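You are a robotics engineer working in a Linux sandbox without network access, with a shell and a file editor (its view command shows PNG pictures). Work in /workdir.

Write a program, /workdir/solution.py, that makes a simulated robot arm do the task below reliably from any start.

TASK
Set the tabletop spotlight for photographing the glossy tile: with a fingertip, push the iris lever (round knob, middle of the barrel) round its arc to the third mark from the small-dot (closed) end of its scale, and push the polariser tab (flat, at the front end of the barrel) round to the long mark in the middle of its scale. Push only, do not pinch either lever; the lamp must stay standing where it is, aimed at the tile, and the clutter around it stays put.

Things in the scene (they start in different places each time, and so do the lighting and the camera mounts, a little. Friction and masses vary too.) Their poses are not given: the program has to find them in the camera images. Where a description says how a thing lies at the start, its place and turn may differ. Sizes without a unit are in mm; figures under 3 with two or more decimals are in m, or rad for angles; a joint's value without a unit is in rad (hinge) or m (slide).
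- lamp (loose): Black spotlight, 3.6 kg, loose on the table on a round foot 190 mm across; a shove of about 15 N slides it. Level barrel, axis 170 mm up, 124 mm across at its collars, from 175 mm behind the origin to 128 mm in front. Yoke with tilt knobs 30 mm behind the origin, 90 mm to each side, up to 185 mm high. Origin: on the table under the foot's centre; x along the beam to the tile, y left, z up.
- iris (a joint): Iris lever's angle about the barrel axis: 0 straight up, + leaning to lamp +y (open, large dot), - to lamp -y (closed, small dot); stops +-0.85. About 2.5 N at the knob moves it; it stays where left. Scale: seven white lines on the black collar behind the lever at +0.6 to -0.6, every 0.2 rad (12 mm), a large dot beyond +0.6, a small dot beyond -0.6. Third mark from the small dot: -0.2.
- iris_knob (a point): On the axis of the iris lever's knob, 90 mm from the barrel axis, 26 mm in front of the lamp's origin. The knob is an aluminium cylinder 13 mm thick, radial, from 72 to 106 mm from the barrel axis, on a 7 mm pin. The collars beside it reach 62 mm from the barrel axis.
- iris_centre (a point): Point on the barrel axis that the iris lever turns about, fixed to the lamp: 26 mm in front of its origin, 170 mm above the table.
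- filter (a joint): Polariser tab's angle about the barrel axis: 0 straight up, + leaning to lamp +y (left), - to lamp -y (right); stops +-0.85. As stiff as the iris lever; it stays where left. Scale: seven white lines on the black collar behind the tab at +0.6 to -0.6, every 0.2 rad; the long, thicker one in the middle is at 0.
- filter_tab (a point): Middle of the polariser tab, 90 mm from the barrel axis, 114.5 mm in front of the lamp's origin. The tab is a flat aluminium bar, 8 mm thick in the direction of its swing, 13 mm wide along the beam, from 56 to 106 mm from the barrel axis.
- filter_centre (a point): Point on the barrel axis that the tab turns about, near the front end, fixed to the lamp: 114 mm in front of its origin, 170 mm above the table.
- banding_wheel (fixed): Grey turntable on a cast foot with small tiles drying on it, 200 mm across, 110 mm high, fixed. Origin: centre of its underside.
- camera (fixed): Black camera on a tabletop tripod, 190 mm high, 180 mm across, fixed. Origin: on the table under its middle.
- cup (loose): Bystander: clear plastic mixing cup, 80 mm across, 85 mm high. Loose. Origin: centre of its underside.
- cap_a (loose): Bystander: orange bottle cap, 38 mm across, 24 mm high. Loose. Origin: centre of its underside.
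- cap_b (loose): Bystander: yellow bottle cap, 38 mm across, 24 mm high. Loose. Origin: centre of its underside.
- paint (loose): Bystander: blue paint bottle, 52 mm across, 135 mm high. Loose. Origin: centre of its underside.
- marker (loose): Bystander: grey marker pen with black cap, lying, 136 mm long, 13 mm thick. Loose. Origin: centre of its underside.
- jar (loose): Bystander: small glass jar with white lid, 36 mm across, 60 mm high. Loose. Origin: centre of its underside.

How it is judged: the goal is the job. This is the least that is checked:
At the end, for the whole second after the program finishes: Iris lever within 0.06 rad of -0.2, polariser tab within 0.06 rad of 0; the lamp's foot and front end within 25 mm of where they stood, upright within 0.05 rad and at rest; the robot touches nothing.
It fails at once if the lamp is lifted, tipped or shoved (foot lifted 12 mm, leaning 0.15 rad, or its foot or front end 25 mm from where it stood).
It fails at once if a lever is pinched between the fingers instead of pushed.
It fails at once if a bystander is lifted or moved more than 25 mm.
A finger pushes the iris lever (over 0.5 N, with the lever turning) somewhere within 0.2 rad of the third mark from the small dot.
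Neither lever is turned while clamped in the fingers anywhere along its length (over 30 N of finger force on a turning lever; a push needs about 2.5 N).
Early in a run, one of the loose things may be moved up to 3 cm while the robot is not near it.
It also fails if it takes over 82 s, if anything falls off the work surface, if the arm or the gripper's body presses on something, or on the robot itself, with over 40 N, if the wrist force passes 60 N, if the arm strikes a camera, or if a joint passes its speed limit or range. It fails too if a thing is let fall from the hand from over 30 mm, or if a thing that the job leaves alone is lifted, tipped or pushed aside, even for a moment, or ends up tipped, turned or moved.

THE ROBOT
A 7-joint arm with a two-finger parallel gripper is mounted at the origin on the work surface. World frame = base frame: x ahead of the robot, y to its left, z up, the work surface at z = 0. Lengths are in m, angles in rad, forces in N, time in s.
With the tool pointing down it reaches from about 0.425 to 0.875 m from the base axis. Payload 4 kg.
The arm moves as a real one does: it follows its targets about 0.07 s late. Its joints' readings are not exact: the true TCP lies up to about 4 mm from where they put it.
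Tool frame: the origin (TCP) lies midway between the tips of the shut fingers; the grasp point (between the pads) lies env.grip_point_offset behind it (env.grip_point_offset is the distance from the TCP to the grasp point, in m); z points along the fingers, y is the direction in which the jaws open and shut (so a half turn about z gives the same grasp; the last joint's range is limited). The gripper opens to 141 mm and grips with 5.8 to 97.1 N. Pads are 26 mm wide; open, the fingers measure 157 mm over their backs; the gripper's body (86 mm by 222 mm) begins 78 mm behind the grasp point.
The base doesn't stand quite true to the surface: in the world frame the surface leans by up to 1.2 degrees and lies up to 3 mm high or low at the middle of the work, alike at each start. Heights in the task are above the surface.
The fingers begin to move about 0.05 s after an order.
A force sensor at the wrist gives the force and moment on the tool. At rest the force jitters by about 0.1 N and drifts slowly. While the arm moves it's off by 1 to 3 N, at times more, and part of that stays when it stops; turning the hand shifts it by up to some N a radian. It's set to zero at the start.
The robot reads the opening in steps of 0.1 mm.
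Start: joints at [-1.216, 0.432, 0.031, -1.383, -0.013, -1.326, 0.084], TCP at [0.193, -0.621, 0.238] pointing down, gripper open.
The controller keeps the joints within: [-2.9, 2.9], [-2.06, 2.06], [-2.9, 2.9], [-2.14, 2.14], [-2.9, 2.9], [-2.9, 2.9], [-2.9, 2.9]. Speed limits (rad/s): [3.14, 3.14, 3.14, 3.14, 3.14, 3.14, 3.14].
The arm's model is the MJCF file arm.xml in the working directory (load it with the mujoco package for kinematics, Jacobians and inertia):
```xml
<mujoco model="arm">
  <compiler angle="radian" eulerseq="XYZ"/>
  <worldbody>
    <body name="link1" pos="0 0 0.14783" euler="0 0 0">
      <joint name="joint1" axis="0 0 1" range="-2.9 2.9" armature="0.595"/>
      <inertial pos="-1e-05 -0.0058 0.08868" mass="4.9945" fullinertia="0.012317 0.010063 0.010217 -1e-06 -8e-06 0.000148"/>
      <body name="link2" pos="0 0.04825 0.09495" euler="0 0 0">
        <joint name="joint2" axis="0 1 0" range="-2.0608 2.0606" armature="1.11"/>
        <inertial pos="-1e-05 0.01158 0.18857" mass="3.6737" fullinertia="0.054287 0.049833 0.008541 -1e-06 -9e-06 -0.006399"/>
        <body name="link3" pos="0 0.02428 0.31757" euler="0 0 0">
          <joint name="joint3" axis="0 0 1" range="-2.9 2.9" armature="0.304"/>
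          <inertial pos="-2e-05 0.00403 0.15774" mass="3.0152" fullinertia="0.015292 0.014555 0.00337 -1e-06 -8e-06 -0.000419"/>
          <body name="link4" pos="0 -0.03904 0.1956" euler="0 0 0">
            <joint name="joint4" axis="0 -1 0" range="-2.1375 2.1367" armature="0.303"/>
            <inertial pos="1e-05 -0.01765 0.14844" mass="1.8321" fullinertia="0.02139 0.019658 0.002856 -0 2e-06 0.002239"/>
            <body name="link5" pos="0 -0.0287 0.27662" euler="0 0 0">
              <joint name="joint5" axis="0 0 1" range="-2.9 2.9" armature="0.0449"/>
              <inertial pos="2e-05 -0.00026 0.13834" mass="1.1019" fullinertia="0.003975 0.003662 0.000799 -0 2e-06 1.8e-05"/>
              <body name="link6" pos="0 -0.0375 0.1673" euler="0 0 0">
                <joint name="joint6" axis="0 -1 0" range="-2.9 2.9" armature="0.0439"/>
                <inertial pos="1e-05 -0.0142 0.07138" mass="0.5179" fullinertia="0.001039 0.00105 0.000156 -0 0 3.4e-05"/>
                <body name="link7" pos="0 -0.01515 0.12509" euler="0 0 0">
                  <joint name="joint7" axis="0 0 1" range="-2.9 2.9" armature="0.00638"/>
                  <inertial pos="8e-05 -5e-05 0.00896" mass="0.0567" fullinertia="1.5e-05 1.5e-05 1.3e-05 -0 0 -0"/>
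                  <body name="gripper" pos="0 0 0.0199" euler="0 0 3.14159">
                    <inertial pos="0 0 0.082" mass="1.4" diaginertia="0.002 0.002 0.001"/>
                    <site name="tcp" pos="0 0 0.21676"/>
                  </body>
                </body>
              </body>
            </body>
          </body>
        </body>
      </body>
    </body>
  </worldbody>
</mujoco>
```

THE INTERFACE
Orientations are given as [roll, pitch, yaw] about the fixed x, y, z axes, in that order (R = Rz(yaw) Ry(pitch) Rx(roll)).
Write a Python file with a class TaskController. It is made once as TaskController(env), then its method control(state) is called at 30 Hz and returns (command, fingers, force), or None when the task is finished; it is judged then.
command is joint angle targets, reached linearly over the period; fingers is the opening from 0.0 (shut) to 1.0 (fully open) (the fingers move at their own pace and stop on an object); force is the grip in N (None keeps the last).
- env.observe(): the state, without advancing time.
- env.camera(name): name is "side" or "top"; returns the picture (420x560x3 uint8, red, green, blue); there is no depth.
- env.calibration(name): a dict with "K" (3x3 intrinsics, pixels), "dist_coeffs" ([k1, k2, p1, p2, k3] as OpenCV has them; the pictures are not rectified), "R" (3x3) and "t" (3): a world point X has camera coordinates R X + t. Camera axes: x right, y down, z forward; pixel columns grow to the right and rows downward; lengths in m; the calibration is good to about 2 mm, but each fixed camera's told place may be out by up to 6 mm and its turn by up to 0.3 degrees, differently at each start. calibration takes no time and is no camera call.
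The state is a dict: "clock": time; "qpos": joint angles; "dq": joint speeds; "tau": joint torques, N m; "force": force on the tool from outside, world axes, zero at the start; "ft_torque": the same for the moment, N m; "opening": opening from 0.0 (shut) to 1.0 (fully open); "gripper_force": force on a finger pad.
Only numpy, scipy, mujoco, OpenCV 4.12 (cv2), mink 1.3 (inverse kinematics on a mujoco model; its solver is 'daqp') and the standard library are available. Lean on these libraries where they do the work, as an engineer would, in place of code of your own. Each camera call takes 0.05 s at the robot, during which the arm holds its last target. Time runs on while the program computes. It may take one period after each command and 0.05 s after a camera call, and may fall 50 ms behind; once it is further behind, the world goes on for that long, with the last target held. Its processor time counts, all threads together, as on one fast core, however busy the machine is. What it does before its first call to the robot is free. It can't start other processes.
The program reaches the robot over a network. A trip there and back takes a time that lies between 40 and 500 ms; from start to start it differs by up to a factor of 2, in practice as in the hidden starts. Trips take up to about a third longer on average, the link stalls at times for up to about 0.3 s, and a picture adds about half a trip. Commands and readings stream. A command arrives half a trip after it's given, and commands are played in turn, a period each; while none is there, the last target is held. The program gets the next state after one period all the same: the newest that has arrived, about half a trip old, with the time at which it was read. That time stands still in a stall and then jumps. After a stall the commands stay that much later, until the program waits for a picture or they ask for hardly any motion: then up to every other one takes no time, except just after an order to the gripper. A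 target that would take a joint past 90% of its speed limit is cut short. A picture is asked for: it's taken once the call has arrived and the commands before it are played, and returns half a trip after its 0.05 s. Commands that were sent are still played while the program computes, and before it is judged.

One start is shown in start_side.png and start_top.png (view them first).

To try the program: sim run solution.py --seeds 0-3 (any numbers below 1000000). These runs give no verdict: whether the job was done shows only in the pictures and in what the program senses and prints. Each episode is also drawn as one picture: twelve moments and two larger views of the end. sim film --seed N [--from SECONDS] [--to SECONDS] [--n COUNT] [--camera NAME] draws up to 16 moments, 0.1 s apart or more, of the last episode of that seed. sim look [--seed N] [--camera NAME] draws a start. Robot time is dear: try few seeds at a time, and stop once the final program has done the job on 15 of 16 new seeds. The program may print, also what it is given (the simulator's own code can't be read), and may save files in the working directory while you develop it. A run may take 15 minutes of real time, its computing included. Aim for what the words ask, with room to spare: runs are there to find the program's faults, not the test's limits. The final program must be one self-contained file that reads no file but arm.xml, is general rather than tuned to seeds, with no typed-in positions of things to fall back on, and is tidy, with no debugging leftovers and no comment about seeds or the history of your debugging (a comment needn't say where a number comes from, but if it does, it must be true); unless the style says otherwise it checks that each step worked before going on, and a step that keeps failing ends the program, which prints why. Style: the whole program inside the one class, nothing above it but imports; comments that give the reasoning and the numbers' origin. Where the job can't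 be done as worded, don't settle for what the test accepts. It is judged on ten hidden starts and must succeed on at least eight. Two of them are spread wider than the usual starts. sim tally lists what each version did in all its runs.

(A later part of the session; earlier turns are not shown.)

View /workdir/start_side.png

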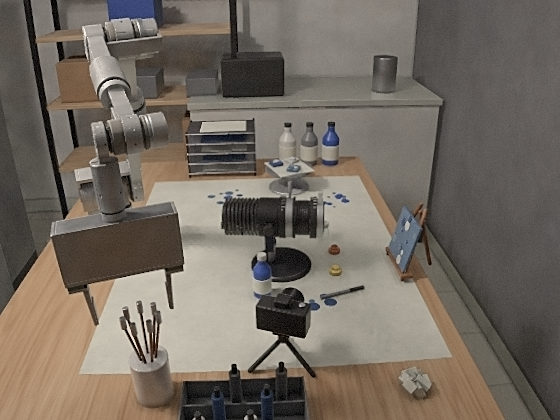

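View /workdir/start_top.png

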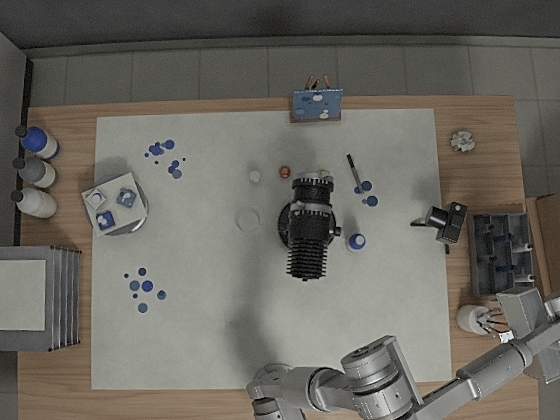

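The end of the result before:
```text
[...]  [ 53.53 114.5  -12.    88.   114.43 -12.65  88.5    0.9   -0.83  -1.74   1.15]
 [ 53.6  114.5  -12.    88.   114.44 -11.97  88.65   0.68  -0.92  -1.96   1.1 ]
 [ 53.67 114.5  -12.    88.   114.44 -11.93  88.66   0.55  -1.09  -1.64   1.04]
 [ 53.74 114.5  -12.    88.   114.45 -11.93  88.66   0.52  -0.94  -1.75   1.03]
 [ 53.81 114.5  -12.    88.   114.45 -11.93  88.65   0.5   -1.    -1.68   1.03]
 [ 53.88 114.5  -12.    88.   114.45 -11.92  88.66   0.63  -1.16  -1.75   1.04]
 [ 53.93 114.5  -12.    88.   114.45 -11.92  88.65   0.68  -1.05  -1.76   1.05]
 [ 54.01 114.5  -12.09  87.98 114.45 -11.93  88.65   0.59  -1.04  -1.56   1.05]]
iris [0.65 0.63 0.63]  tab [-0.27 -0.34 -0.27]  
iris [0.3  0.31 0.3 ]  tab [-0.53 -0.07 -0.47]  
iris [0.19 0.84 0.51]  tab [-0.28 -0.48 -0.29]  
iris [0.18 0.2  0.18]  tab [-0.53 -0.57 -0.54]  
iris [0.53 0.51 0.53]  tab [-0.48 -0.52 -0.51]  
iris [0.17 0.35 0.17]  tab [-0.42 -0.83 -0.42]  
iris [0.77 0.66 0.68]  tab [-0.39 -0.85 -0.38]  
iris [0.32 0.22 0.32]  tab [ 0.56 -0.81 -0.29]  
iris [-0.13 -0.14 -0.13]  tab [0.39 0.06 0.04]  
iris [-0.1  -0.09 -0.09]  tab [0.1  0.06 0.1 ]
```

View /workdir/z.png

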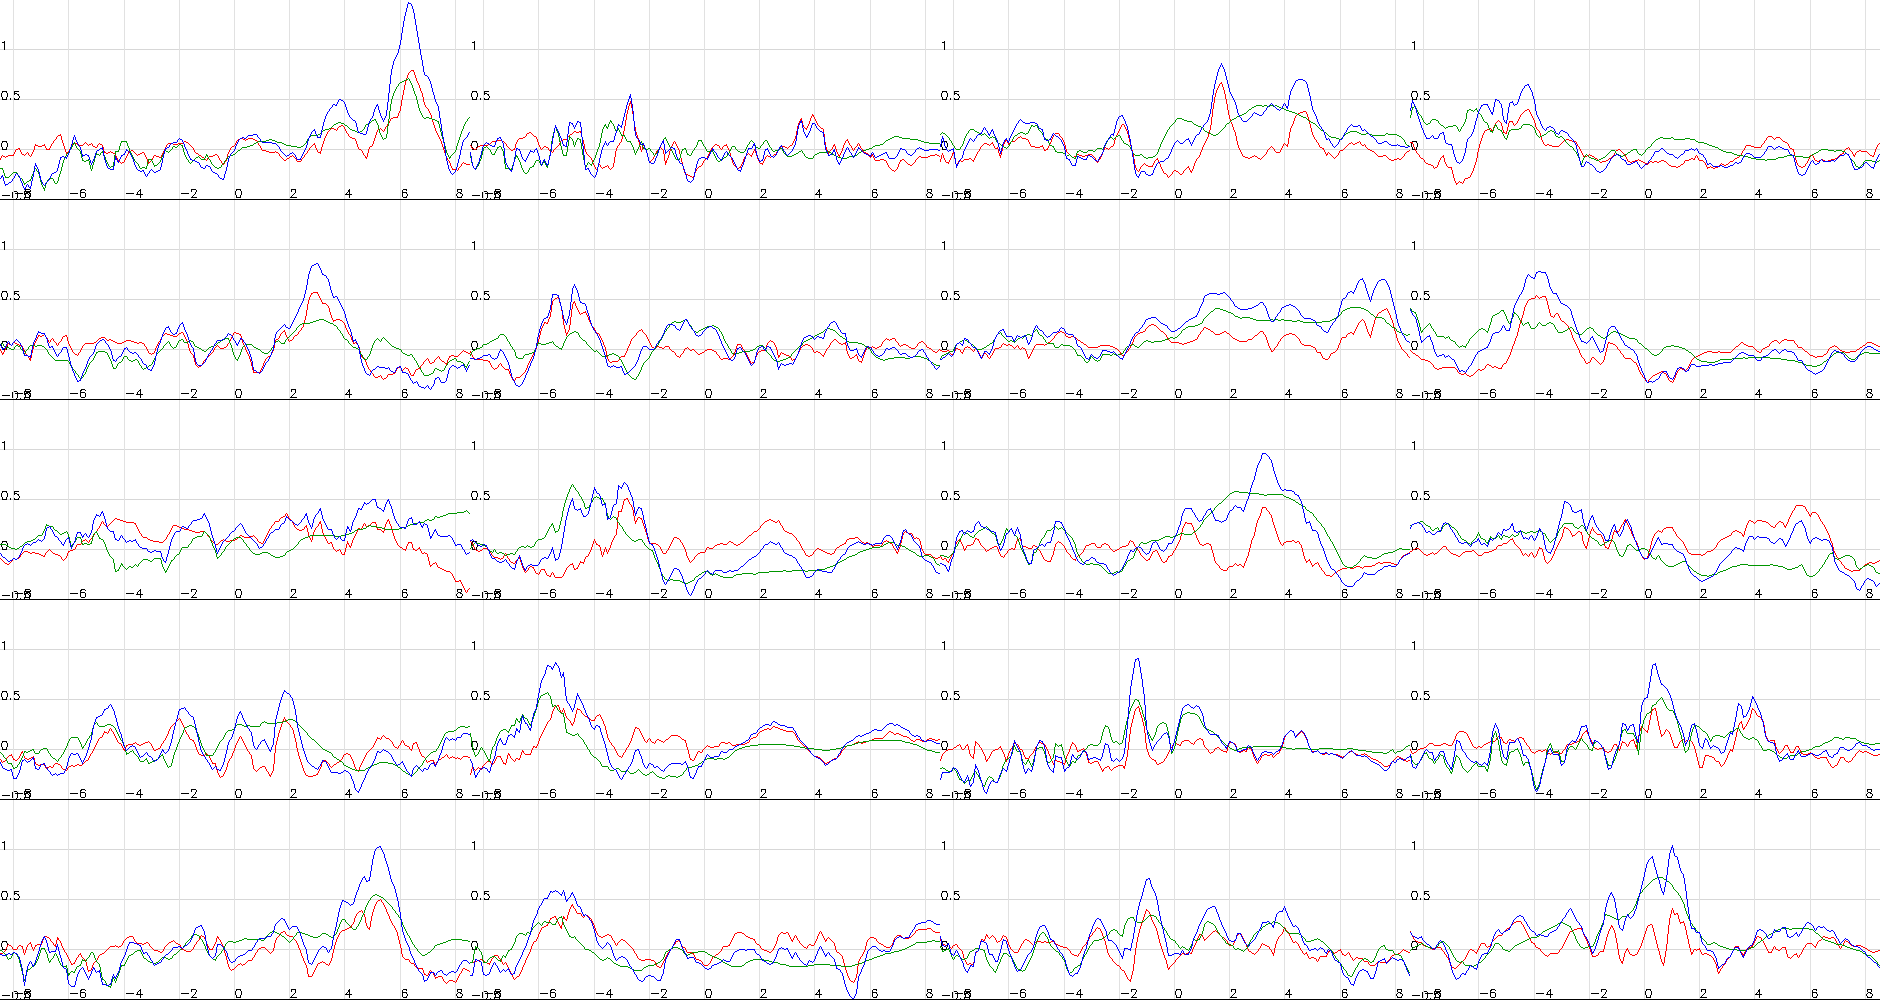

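```bash
cd /workdir; cat > solution.py <<'E'
from collections import deque, namedtuple

import cv2
import mink
import mujoco
import numpy as np
from scipy.ndimage import convolve1d
from scipy.optimize import brentq, least_squares
from scipy.spatial.transform import Rotation


class TaskController:
    """Sets the spotlight's iris lever and polariser tab with the back of a fingertip.

    A lever may be 0.06 rad off, which is 5 mm at its end, but camera and arm together can be
    out by three times that. So the cameras only find the lamp, its heading and the side each
    lever is on. Light touches on both flanks of the barrel then give its axis in the arm's own
    coordinates, and each lever is pushed along its arc about that axis. The hand points down
    with its jaws shut whenever it is at the lamp, so nothing can be pinched, and its tip stays
    above the barrel axis, higher than any bystander.

    A pose is (x, y, z, yaw) of the barrel frame: origin on the barrel axis above the foot's
    centre, x along the beam, z up. Angles about the barrel count from z towards +y. The table's
    lean (0.02 rad at most) is left to the tolerance. Every step that takes time is a generator
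    that yields once per control period.
    """

    DT = 1 / 30
    DEADLINE = 77.0       # leaves time to lift clear within the 82 s allowed
    ATTEMPTS = 4

    # From the task description. `half` is half a lever's thickness in the direction of its
    # swing; `root` is the radius from which its full thickness shows.
    Lever = namedtuple("Lever", "name x half root is_round target")
    LEVERS = (Lever("iris lever", 0.026, 0.0065, 0.072, True, -0.2),
              Lever("polariser tab", 0.1145, 0.004, 0.062, False, 0.0))
    LEVER_END = 0.106
    LEVER_WIDTH = 0.013
    STOP = 0.85
    AXIS_HEIGHT = 0.170
    COLLAR_RADIUS = 0.062
    FOOT_RADIUS = 0.095
    FINGER = 0.008        # TCP to a finger's back: (157 mm over the backs - 141 mm opening) / 2

    # Measured in the pictures: the middles and radii of the two plain stretches of barrel that
    # are wide enough for a finger, the body behind the iris and the lens tube between the levers.
    BODY_X, BODY_RADIUS = -0.030, 0.057
    TUBE_X, TUBE_RADIUS = 0.062, 0.052

    PUSH_RADIUS = 0.090   # the fingertip overlaps 16 mm of the lever and clears the collars
    HOVER = 0.140         # height over the axis at which the fingertip passes over the levers
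    TOUCH_ANGLE = 0.75    # low enough to feel sideways; the hand's body still clears the levers
    TOUCH_SPEED = 0.007   # overruns by about 2 mm, a few N, while news of a touch comes back
    PUSH_SPEED = 0.025
    ON_MARK = 0.03        # half the tolerance; the rest is for the error of the felt axis

    class Setback(Exception):
        """A step's check failed."""

    def __init__(self, env):
        self.env = env
        self.cameras = {name: {key: np.asarray(env.calibration(name)[key], float)
                               for key in ("K", "dist_coeffs", "R", "t")}
                        for name in ("top", "side")}
        model = mujoco.MjModel.from_xml_path("arm.xml")
        self.ordered = mink.Configuration(model)
        self.sensed = mink.Configuration(model)
        self.limits = [mink.ConfigurationLimit(model)]
        self.reach = mink.FrameTask("tcp", "site", position_cost=1.0, orientation_cost=0.5)
        # The spare seventh freedom keeps joint 3 near zero, and so the elbow up.
        self.elbow = mink.PostureTask(model, cost=[0, 0, 0.01, 0, 0, 0, 0], gain=0.02)
        self.elbow.set_target(np.zeros(7))
        self.recent = deque(maxlen=5)
        self.force_zero = np.zeros(3)
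        self.fingers = 1.0
        self.steps = self.job()

    def control(self, state):
        self.state = state
        self.recent.append(state)
        self.sensed.update(np.asarray(state["qpos"]))
        try:
            next(self.steps)
        except StopIteration:
            return None
        return self.ordered.q, self.fingers, 10.0   # a light grip is enough to keep the jaws shut

    # ---------------------------------------------------------------- the job

    def job(self):
        self.ordered.update(self.sensed.q)
        hand = self.sensed.get_transform_frame_to_world("tcp", "site").rotation().as_matrix()
        self.position, self.yaw = self.tip(), np.arctan2(-hand[1, 0], -hand[0, 0])
        # Above its start the arm is out of both cameras' way.
        cruise = self.AXIS_HEIGHT + self.HOVER + 0.05
        self.park, self.park_yaw = np.r_[self.position[:2], cruise], self.yaw
        self.to_set = list(self.LEVERS)

        for attempt in range(1, self.ATTEMPTS + 1):
            try:
                yield from self.attempt()
                print("Both levers are on their marks and the lamp stands where it stood.")
                return
            except self.Setback as setback:
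                print(f"Attempt {attempt}: {setback}.")
            yield from self.rise()
            if self.state["clock"] > self.DEADLINE - 10:
                print("Giving up: no time for another attempt.")
                return
            yield from self.swing(self.park, self.park_yaw)
        print("Giving up: every attempt failed.")

    def attempt(self):
        # The side view is taken first, so that a later one that matches it vouches for both.
        side_view, top_view = self.picture("side"), self.picture("top")
        seen = self.fit_lamp(top_view, self.search_lamp(top_view))
        shift = self.side_shift(side_view, seen)
        angles = {lever: self.read_lever(lever, seen, top_view, side_view, shift)
                  for lever in self.to_set}
        self.lamp = self.blend_views(seen, shift)

        # The jaws lie across the barrel, whichever way round turns the wrist least.
        carried = self.park_yaw + self.bearing(self.lamp) - self.bearing(self.park)
        yaw = seen[3] + np.pi * np.round((carried - seen[3]) / np.pi)
        yield from self.rise()
        self.fingers = 0.0
        yield from self.swing(self.to_world(self.lamp, [self.BODY_X, 0, self.HOVER]), yaw)
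        if self.state["opening"] > 0.02:
            raise self.Setback("the jaws did not shut")
        self.force_zero = self.wrist_force()

        self.check_lamp_still(seen, shift)
        yield from self.feel_axis()
        self.check_lamp_still(seen, shift)
        for lever, angle in angles.items():
            yield from self.set_lever(lever, angle)
            self.check_lamp_still(seen, shift)
            self.to_set.remove(lever)

    def check_lamp_still(self, seen, shift):
        """A pixel of the side view is about 3 mm at the lamp."""
        if np.linalg.norm(self.side_shift(self.picture("side"), seen) - shift) > 1.0:
            raise self.Setback("the lamp has moved since it was located")

    # ---------------------------------------------------------------- feeling and pushing

    def feel_axis(self):
        """Corrects the lamp's pose, sideways and in height, by two pairs of touches."""
        # The body is long enough to be hit whatever the cameras' error (about 20 mm at worst).
        body = yield from self.feel_section(self.BODY_X, self.BODY_RADIUS, 0.022, (1, -1))
        self.lamp[:3] = self.to_world(self.lamp, [0, *body])
        # The tube lies between the levers, so an error of heading hardly counts there. Should
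        # the finger land on a collar instead, the height is wrong but the middle still right.
        margin = self.COLLAR_RADIUS - self.TUBE_RADIUS + 0.004
        tube = yield from self.feel_section(self.TUBE_X, self.TUBE_RADIUS, margin, (-1, 1))
        if abs(tube[0]) > 0.003:
            raise self.Setback("the touches on the barrel disagree about its axis")
        self.lamp[:3] = self.to_world(self.lamp, [0, tube[0], 0])

    def feel_section(self, x, radius, margin, sides):
        """Touches both flanks of the barrel at x and returns (y, z) of its centre there."""
        touches = []
        route = [[x, sides[0] * radius, self.HOVER]]
        for side in sides:
            edge = np.array([0, side * self.FINGER, 0])   # from the touching edge to the TCP
            clear, start, end = edge + self.polar(
                x, radius + np.array([0.04, margin, -margin]), side * self.TOUCH_ANGLE)
            yield from self.travel(route + [clear, start])
            if not (yield from self.creep(end, self.TOUCH_SPEED)):
                raise self.Setback("the barrel is not where the cameras put it")
            touches.append((self.to_lamp(self.lamp, self.tip()) - edge)[1:])
            route = [clear, [x, 0, radius + 0.04]]
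        yield from self.travel([clear, [x, clear[1], self.HOVER]])
        return least_squares(lambda centre: np.linalg.norm(touches - centre, axis=1) - radius,
                             np.zeros(2)).x

    def tip_against(self, lever, side, angle):
        """Where the TCP is when the finger, on the +y or -y `side`, holds the lever at `angle`."""
        lean = side * angle
        # A lever that leans towards the finger meets its back with its end, and one that leans
        # away meets the tip's edge. The tip starts up to 5 mm deeper and so rises a little
        # faster than the lever: friction then helps the lever round instead of jamming it.
        radius = self.LEVER_END if lean > 0 else self.PUSH_RADIUS
        y = radius * np.sin(lean) + lever.half * np.cos(lean) + self.FINGER
        z = radius * np.cos(lean) - lever.half * np.sin(lean) - (radius - self.PUSH_RADIUS)
        return np.array([lever.x, side * y, z - 0.005 * max(lean, 0) / self.STOP])

    def set_lever(self, lever, seen_angle):
        """Pushes from the side the lever was seen on, or from the other if it is not met."""
        first = 1 if seen_angle > lever.target else -1
        for side in (first, -first):
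            angle = yield from self.push(lever, side)
            if angle is not None and abs(angle - lever.target) < self.ON_MARK:
                print(f"The {lever.name} is at {angle:+.3f} rad by touch.")
                return
        raise self.Setback(f"the {lever.name} was not felt at its mark")

    def push(self, lever, side):
        """Sweeps to the mark. Returns the lever's angle if the finger ends against it, or None.

        The finger comes down 12 mm beyond the lever's stop, so it cannot land on a lever that
        was misread.
        """
        arc = [self.tip_against(lever, side, angle)
               for angle in np.linspace(side * self.STOP, lever.target, 30)]
        away = np.array([0, side, 0])
        start = arc[0] + 0.012 * away
        yield from self.travel([[*start[:2], self.HOVER], start])
        self.force_zero = self.wrist_force()
        yield from self.travel(arc, self.PUSH_SPEED)
        beyond = self.tip_against(lever, side, lever.target - side * self.ON_MARK)
        angle = None
        if self.touching() or (yield from self.creep(beyond, self.TOUCH_SPEED / 3)):
            y = self.to_lamp(self.lamp, self.tip())[1]
            angle = brentq(lambda a: self.tip_against(lever, side, a)[1] - y, -1.4, 1.4)
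        # Backing off before rising keeps the finger from dragging the lever.
        off = arc[-1] + 0.02 * away
        yield from self.travel([off, [*off[:2], self.HOVER]], 0.06)
        return angle

    # ---------------------------------------------------------------- sensing and moving

    def tip(self):
        return self.sensed.get_transform_frame_to_world("tcp", "site").translation()

    def wrist_force(self):
        """The median of the last readings, which drops the spikes of a moving arm."""
        return np.median([state["force"] for state in self.recent], axis=0)

    def load(self):
        return np.linalg.norm(self.wrist_force() - self.force_zero)

    def touching(self):
        """Shut pads read 0 N when free and about 1 N against a lever; the wrist backs them up."""
        return self.state["gripper_force"] > 0.3 or self.load() > 2.0

    def check_safe(self):
        if self.load() > 12.0:   # the lamp slides at about 15 N
            raise self.Setback("the hand met more resistance than a touch or a lever gives")
        if self.state["clock"] > self.DEADLINE:
            raise self.Setback("time has run out")

    def order(self, position, yaw):
        """Sets the joint targets for the hand pointing down, jaws across the heading `yaw`."""
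        self.position, self.yaw = np.array(position), yaw
        turn = mink.SO3.from_rpy_radians(0.0, np.pi, yaw)
        self.reach.set_target(mink.SE3.from_rotation_and_translation(turn, self.position))
        for _ in range(3):
            velocity = mink.solve_ik(self.ordered, [self.reach, self.elbow], self.DT, "daqp",
                                     damping=1e-6, limits=self.limits)
            self.ordered.integrate_inplace(velocity, self.DT)

    def settle(self):
        """Waits, for 2 s at most, until the late readings show the arm at rest at its target."""
        calm = 0
        for _ in range(round(2.0 / self.DT)):
            yield
            there = np.linalg.norm(self.tip() - self.position) < 0.003
            calm = calm + 1 if there and np.abs(self.state["dq"]).max() < 0.03 else 0
            if calm >= self.recent.maxlen and not self.link_stalled():
                return

    def link_stalled(self):
        return len(self.recent) > 2 and self.recent[-3]["clock"] == self.state["clock"]

    def rise(self):
        """Straight up is always free, since the hand only ever comes down from above."""
        if self.position[2] < self.park[2] - 0.001:
            yield from self.swing(np.r_[self.position[:2], self.park[2]], self.yaw)

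    def swing(self, goal, yaw):
        """A minimum-jerk move to a world point, going round the base instead of past it."""
        start, end = (np.array([np.hypot(*point[:2]), self.bearing(point), point[2], turn])
                      for point, turn in ((self.position, self.yaw), (goal, yaw)))
        seconds = 0.7 + np.max(np.abs(end - start) / [0.3, 0.8, 0.3, 1.2])   # m/s and rad/s
        for s in np.linspace(0, 1, round(seconds / self.DT)):
            share = s ** 3 * (10 - 15 * s + 6 * s ** 2)
            radius, bearing, z, turn = start + share * (end - start)
            yield self.order([radius * np.cos(bearing), radius * np.sin(bearing), z], turn)
        yield from self.settle()

    def travel(self, route, speed=0.11):
        """Follows points of the barrel frame, smoothed over 0.7 s so the arm does not ring."""
        points = np.vstack([self.position, self.to_world(self.lamp, route)])
        length = np.linalg.norm(np.diff(points, axis=0), axis=1).sum()
        window = np.hanning(21)
        path = self.resample(points, round(length / speed / self.DT) + 2)
        path = np.pad(path, ((len(window) // 2,) * 2, (0, 0)), mode="edge")
        for point in convolve1d(path, window / window.sum(), axis=0, mode="nearest"):
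            self.check_safe()
            yield self.order(point, self.yaw)
        yield from self.settle()
        if np.linalg.norm(self.tip() - self.position) > 0.005:
            raise self.Setback("the arm did not reach its target")

    def creep(self, goal, speed):
        """Edges towards a point of the barrel frame. Returns whether the finger met something."""
        self.force_zero = self.wrist_force()
        goal = self.to_world(self.lamp, goal)
        count = round(np.linalg.norm(goal - self.position) / speed / self.DT) + 2
        for point in np.linspace(self.position, goal, count):
            while self.link_stalled():   # never advance blind
                yield
            self.check_safe()
            if self.touching():
                self.order(self.tip(), self.yaw)   # takes back the overrun at once
                return True
            yield self.order(point, self.yaw)
        yield from self.settle()
        return self.touching()

    # ---------------------------------------------------------------- seeing

    def picture(self, camera):
        """Grey levels, two frames averaged against the sensor noise."""
        return np.mean([self.env.camera(camera) for _ in range(2)], axis=(0, 3), dtype=np.float32)

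    def search_lamp(self, image):
        """Finds a black bar with a bright ring on light ground anywhere in reach, to about 5 mm.

        The top view is first flattened onto the level of the barrel's upper half. Logarithms
        make the score independent of the light's strength.
        """
        cell, half = 0.005, 40
        xs, ys = np.arange(0.05, 1.15, cell), np.arange(-0.8, 0.8, cell)
        level = np.stack(np.broadcast_arrays(xs[:, None], ys, self.AXIS_HEIGHT + 0.02), -1)
        plan = self.sample(np.log(image + 10), self.project("top", level))
        u, v = np.mgrid[-half:half + 1, -half:half + 1] * cell
        found = []
        for yaw in np.radians(np.arange(-180, 180, 5)):
            x, y = u * np.cos(yaw) + v * np.sin(yaw), np.abs(v * np.cos(yaw) - u * np.sin(yaw))
            ring = (y < 0.05) & (np.abs(x - 0.028) < 0.01)
            dark = (y < 0.05) & (x > -0.17) & (x < 0.105) & ~ring
            lamp = (y < 0.064) & (x > -0.178) & (x < 0.108) | (np.hypot(x, y) < 0.1)
            light = (y < 0.09) & (x > -0.2) & (x < 0.14) & ~lamp | ring
            template = (light / light.sum() - dark / dark.sum()).astype(np.float32)
            _, score, _, (j, i) = cv2.minMaxLoc(cv2.matchTemplate(plan, template, cv2.TM_CCORR))
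            found.append((score, xs[i + half], ys[j + half], self.AXIS_HEIGHT, yaw))
        return np.array(max(found)[1:])

    def lamp_edges(self, camera, pose):
        """Points on the lamp's dependable edges, their pixels and their dark-to-light directions.

        The sizes are those that the edges show in the pictures.
        """
        calibration = self.cameras[camera]
        eye = self.to_lamp(pose, -calibration["R"].T @ calibration["t"])
        facing, distance = np.arctan2(eye[1], eye[2]), np.hypot(eye[1], eye[2])
        points, steps = [], []
        # Where the black collars meet the aluminium rings.
        for x, to_light in ((0.0162, 1), (0.0358, -1), (0.1058, 1)):
            points.append(self.polar(x, 0.061, facing + np.linspace(-1.1, 1.1, 21)))
            steps.append(np.tile([to_light, 0, 0], (21, 1)))
        # The outlines of the lens tube, the front collar and the core between the cooling fins.
        for xs, radius in ((np.linspace(0.050, 0.078, 8), 0.0517),
                           (np.linspace(0.091, 0.101, 4), 0.0602),
                           (np.linspace(-0.155, -0.080, 24), 0.0457)):
            for side in (-1, 1):
                angle = facing + side * np.arccos(radius / distance)
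                points.append(self.polar(xs, radius, angle))
                steps.append(self.polar(0 * xs, 1, angle))
        # The rim of the foot, where the line of sight misses the barrel.
        around = np.linspace(0, 2 * np.pi, 40, endpoint=False)
        outward = np.c_[np.cos(around), np.sin(around), 0 * around]
        rim = self.FOOT_RADIUS * outward + [0, 0, 0.008 - self.AXIS_HEIGHT]
        sight = eye - rim
        shown = np.abs(np.cross(rim, sight)[:, 0]) / np.hypot(sight[:, 1], sight[:, 2]) > 0.068
        points, steps = np.vstack(points + [rim[shown]]), np.vstack(steps + [outward[shown]])

        pixels = self.project(camera, self.to_world(pose, points))
        normals = self.project(camera, self.to_world(pose, points + 0.001 * steps)) - pixels
        return points, pixels, normals / np.linalg.norm(normals, axis=1, keepdims=True)

    def fit_lamp(self, image, pose):
        """Refines x, y and yaw by drawing the lamp's edges onto those of the top view."""
        for span in (4, 3, 2, 1.5, 1.5):   # pixels searched to each side of an edge
            points, pixels, normals = self.lamp_edges("top", pose)
            offsets = np.linspace(-span, span, 61)
            rise = self.contrast(image, pixels + offsets[:, None, None] * normals, normals)
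            best = offsets[rise.argmax(axis=0)]
            good = (rise.max(axis=0) > 10) & (np.abs(best) < span)   # noise: 2 grey levels
            found = pixels + best[:, None] * normals

            def misses(free):
                trial = np.insert(free, 2, self.AXIS_HEIGHT)
                gaps = self.project("top", self.to_world(trial, points)) - found
                return good * np.sum(gaps * normals, axis=1)

            fit = least_squares(misses, pose[[0, 1, 3]], loss="soft_l1", f_scale=0.3, x_scale=0.01)
            pose = np.insert(fit.x, 2, self.AXIS_HEIGHT)
        if np.mean(good & (np.abs(fit.fun) < 0.7)) < 0.5:
            raise self.Setback("the lamp was not found in the top view")
        return pose

    def side_shift(self, image, pose):
        """By how many pixels the side view shows the lamp away from where `pose` puts it."""
        _, pixels, normals = self.lamp_edges("side", pose)
        shift = np.zeros(2)
        for step, count in ((1.0, 18), (0.2, 6)):   # covers both calibrations and a 3 cm move
            trials = shift + step * np.mgrid[-count:count + 1, -count:count + 1].reshape(2, -1).T
            rise = self.contrast(np.log(image + 20), pixels + trials[:, None], normals)
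            scores = np.tanh(rise / 0.6).mean(axis=1)
            shift = trials[scores.argmax()]
        if scores.max() < 0.2:
            raise self.Setback("the lamp was not found in the side view")
        return shift

    def blend_views(self, pose, shift):
        """The cameras' errors are alike and independent, so their difference is split."""
        camera = self.cameras["side"]
        depth = (camera["R"] @ pose[:3] + camera["t"])[2]
        return pose + np.r_[0.5 * shift[0] * depth / camera["K"][0, 0] * camera["R"][0], 0]

    def read_lever(self, lever, pose, top_view, side_view, shift):
        """The angle at which the lever's outline runs best along edges in both views.

        Bare aluminium may look lighter or darker than its background, so the edges' sign is
        ignored. The result is rough, and serves only to choose the side to push from.
        """
        around = np.linspace(0, 2 * np.pi, 12, endpoint=False) + np.pi / 12
        section = np.c_[np.cos(around), np.sin(around)]
        if not lever.is_round:
            section = np.sign(section)
        upright = np.array([[lever.x + u * self.LEVER_WIDTH / 2, v * lever.half, radius]
                            for u, v in section for radius in (lever.root, self.LEVER_END)])
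        angles = np.linspace(-self.STOP, self.STOP, 86)
        shapes = self.to_world(pose, upright @ Rotation.from_euler("x", angles[:, None]).as_matrix())
        scores = np.zeros(len(angles))
        for camera, image, offset in (("top", top_view, 0), ("side", side_view, shift)):
            image = np.log(image + 20)
            scores += [self.outline_score(image, corners)
                       for corners in self.project(camera, shapes) + offset]
        return angles[scores.argmax()]

    def outline_score(self, image, corners):
        """High where the image changes across the corners' hull, by 6 % or more, and not along it."""
        hull = cv2.convexHull(corners.astype(np.float32))[:, 0]
        outline = self.resample(np.vstack([hull, hull[:1]]), 41)
        middles, tangents = (outline[1:] + outline[:-1]) / 2, np.diff(outline, axis=0)
        tangents /= np.linalg.norm(tangents, axis=1, keepdims=True)
        directions = np.stack([tangents, tangents[:, ::-1] * [1, -1]])
        along, across = self.contrast(image, middles, directions) ** 2
        agreement = np.mean((across - along) / (across + along + 0.06 ** 2))
        return agreement * np.sqrt(cv2.arcLength(hull, True))

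    # ---------------------------------------------------------------- geometry

    def project(self, camera, points):
        camera = self.cameras[camera]
        pixels, _ = cv2.projectPoints(points.reshape(-1, 3), cv2.Rodrigues(camera["R"])[0],
                                      camera["t"], camera["K"], camera["dist_coeffs"])
        return pixels.reshape(*points.shape[:-1], 2)

    def contrast(self, image, pixels, directions):
        return (self.sample(image, pixels + 0.7 * directions)
                - self.sample(image, pixels - 0.7 * directions))

    @staticmethod
    def sample(image, pixels):
        return cv2.remap(image, pixels.astype(np.float32), None, cv2.INTER_CUBIC,
                         borderMode=cv2.BORDER_REPLICATE)

    @staticmethod
    def resample(points, count):
        """`count` evenly spaced points along a polyline."""
        along = np.r_[0, np.cumsum(np.linalg.norm(np.diff(points, axis=0), axis=1))]
        stations = np.linspace(0, along[-1], count)
        return np.column_stack([np.interp(stations, along, column) for column in points.T])

    @staticmethod
    def polar(x, radius, angle):
        x, radius, angle = np.broadcast_arrays(x, radius, angle)
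        return np.stack([x, radius * np.sin(angle), radius * np.cos(angle)], -1)

    @staticmethod
    def bearing(point):
        return np.arctan2(point[1], point[0])

    @staticmethod
    def to_world(pose, points):
        return np.asarray(points) @ Rotation.from_euler("z", pose[3]).as_matrix().T + pose[:3]

    @staticmethod
    def to_lamp(pose, points):
        return (points - pose[:3]) @ Rotation.from_euler("z", pose[3]).as_matrix()
E
cat > wrap.py <<'E'

import pickle
np.set_printoptions(precision=3,suppress=True,linewidth=170)
Base=TaskController
class TaskController(Base):
    FAR=False
    def control(s,st):
        r=Base.control(s,st)
        s.log.append(np.r_[st['clock'],s.position,s.tip(),st['force'],st['gripper_force'],st['qpos']])
        if r is None: pickle.dump(dict(log=np.array(s.log),im=s.im,end=s.end,pose=s.lamp,cams=s.cameras),open('data/w_%.2f_%.2f.pkl'%tuple(s.lamp[:2]),'wb'));print('w_%.2f_%.2f'%tuple(s.lamp[:2]),s.lamp)
        return r
    def picture(s,c):
        I=Base.picture(s,c);s.im.append((c,I));return I
    def side_shift(s,*a):
        r=Base.side_shift(s,*a);print('shift',r,end=' ');return r
    def read_lever(s,*a):
        r=Base.read_lever(s,*a);print('read %.2f'%r,end=' ');return r
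    def feel_section(s,*a):
        r=yield from Base.feel_section(s,*a);print('section',r*1000,s.state['clock']);return r
    def job(s):
        s.log=[];s.im=[]
        yield from Base.job(s);print('done at',s.state['clock'])
        s.DEADLINE=99;yaw=s.yaw
        yield from s.rise();yield from s.swing(s.park,s.park_yaw)
        s.end={c:np.mean([s.env.camera(c) for _ in range(4)],0).astype(np.float32) for c in('top','side')}
        if s.FAR:
            yield from s.swing(s.to_world(s.lamp,[0,0,.15]),yaw)
            for lv,side in zip(s.LEVERS,(-1,1)):
                a=s.tip_against(lv,side,lv.target+side*.09)
                yield from s.travel([[*a[:2],.14],a]);ok=yield from s.creep(s.tip_against(lv,side,lv.target-side*.06),.004)
                y=s.to_lamp(s.lamp,s.tip())[1];print('far side',ok,brentq(lambda a:s.tip_against(lv,side,a)[1]-y,-1.4,1.4))
                yield from s.travel([a,[*a[:2],.14]])
E
cat solution.py wrap.py | sed 's/FAR=False/FAR=True/' > dev.py; sim run dev.py --seeds 0-3
```

```text
seed 0: ran (76.73 s, 0.1 s of it while the program computed)
  peaks (forces smoothed over 0.04 s; joint_speed as a share of its limit): {'wrist_N': 6.5, 'joint_speed': 0.33}
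  printed:
    shift [-1.4  1.2] read 0.65 read -0.27 shift [-1.4  1.2] section [-3.998  0.806] 18.8667
    section [ 0.476 -2.082] 32.1417
    shift [-1.4  1.2] The iris lever is at -0.198 rad by touch.
    shift [-1.4  1.2] The polariser tab is at -0.001 rad by touch.
    shift [-1.4  1.2] Both levers are on their marks and the lamp stands where it stood.
    done at 53.425
    far side True -0.19878278523333515
    far side True 0.01767764533353887
    w_0.61_-0.07 [ 0.61  -0.07   0.171 -0.868]
seed 1: ran (76.38 s, 0.1 s of it while the program computed)
  peaks (forces smoothed over 0.04 s; joint_speed as a share of its limit): {'wrist_N': 4.84, 'joint_speed': 0.39}
  printed:
    shift [2.4 4.8] read 0.29 read -0.55 shift [2.4 4.8] section [-9.234 -1.631] 20.0333
    section [-0.045 -3.659] 33.1083
    shift [2.4 5. ] The iris lever is at -0.200 rad by touch.
    shift [2.4 5. ] The polariser tab is at -0.000 rad by touch.
    shift [2.4 4.6] Both levers are on their marks and the lamp stands where it stood.
    done at 54.1083
    far side True -0.19594351368535334
    far side True 0.014063942821313246
    w_0.43_0.21 [0.425 0.207 0.168 0.303]
seed 2: ran (77.93 s, 0.11 s of it while the program computed)
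  peaks (forces smoothed over 0.04 s; joint_speed as a share of its limit): {'wrist_N': 5.95, 'joint_speed': 0.36}
  printed:
    shift [-1.4 -0.4] read 0.51 read -0.27 shift [-1.4 -0.4] section [-0.315  1.119] 19.2917
    section [ 0.166 -3.388] 32.475
    shift [-1.4 -0.4] The iris lever is at -0.197 rad by touch.
    shift [-1.6 -0.4] The polariser tab is at -0.002 rad by touch.
    shift [-1.6 -0.4] Both levers are on their marks and the lamp stands where it stood.
    done at 54.0
    far side True -0.19661732561165726
    far side True 0.013223430290492626
    w_0.47_-0.01 [ 0.47  -0.009  0.171  0.061]
seed 3: ran (73.85 s, 0.12 s of it while the program computed)
  peaks (forces smoothed over 0.04 s; joint_speed as a share of its limit): {'wrist_N': 7.85, 'joint_speed': 0.35}
  printed:
    shift [0.8 1.8] read 0.21 read -0.55 shift [0.8 1.8] section [3.941 1.984] 18.4333
    section [ 0.612 -2.865] 31.2083
    shift [0.8 1.8] The iris lever is at -0.202 rad by touch.
    shift [0.8 1.8] The polariser tab is at +0.001 rad by touch.
    shift [0.8 1.8] Both levers are on their marks and the lamp stands where it stood.
    done at 52.1583
    far side True -0.19877317243516948
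    far side True 0.01689663942059517
    w_0.49_-0.08 [ 0.489 -0.085  0.172 -0.292]
seed 0 drawn, picture: /workdir/pics/film_14_0.png
seed 1 drawn, picture: /workdir/pics/film_14_1.png
seed 2 drawn, picture: /workdir/pics/film_14_2.png
seed 3 drawn, picture: /workdir/pics/film_14_3.png
4 run
```

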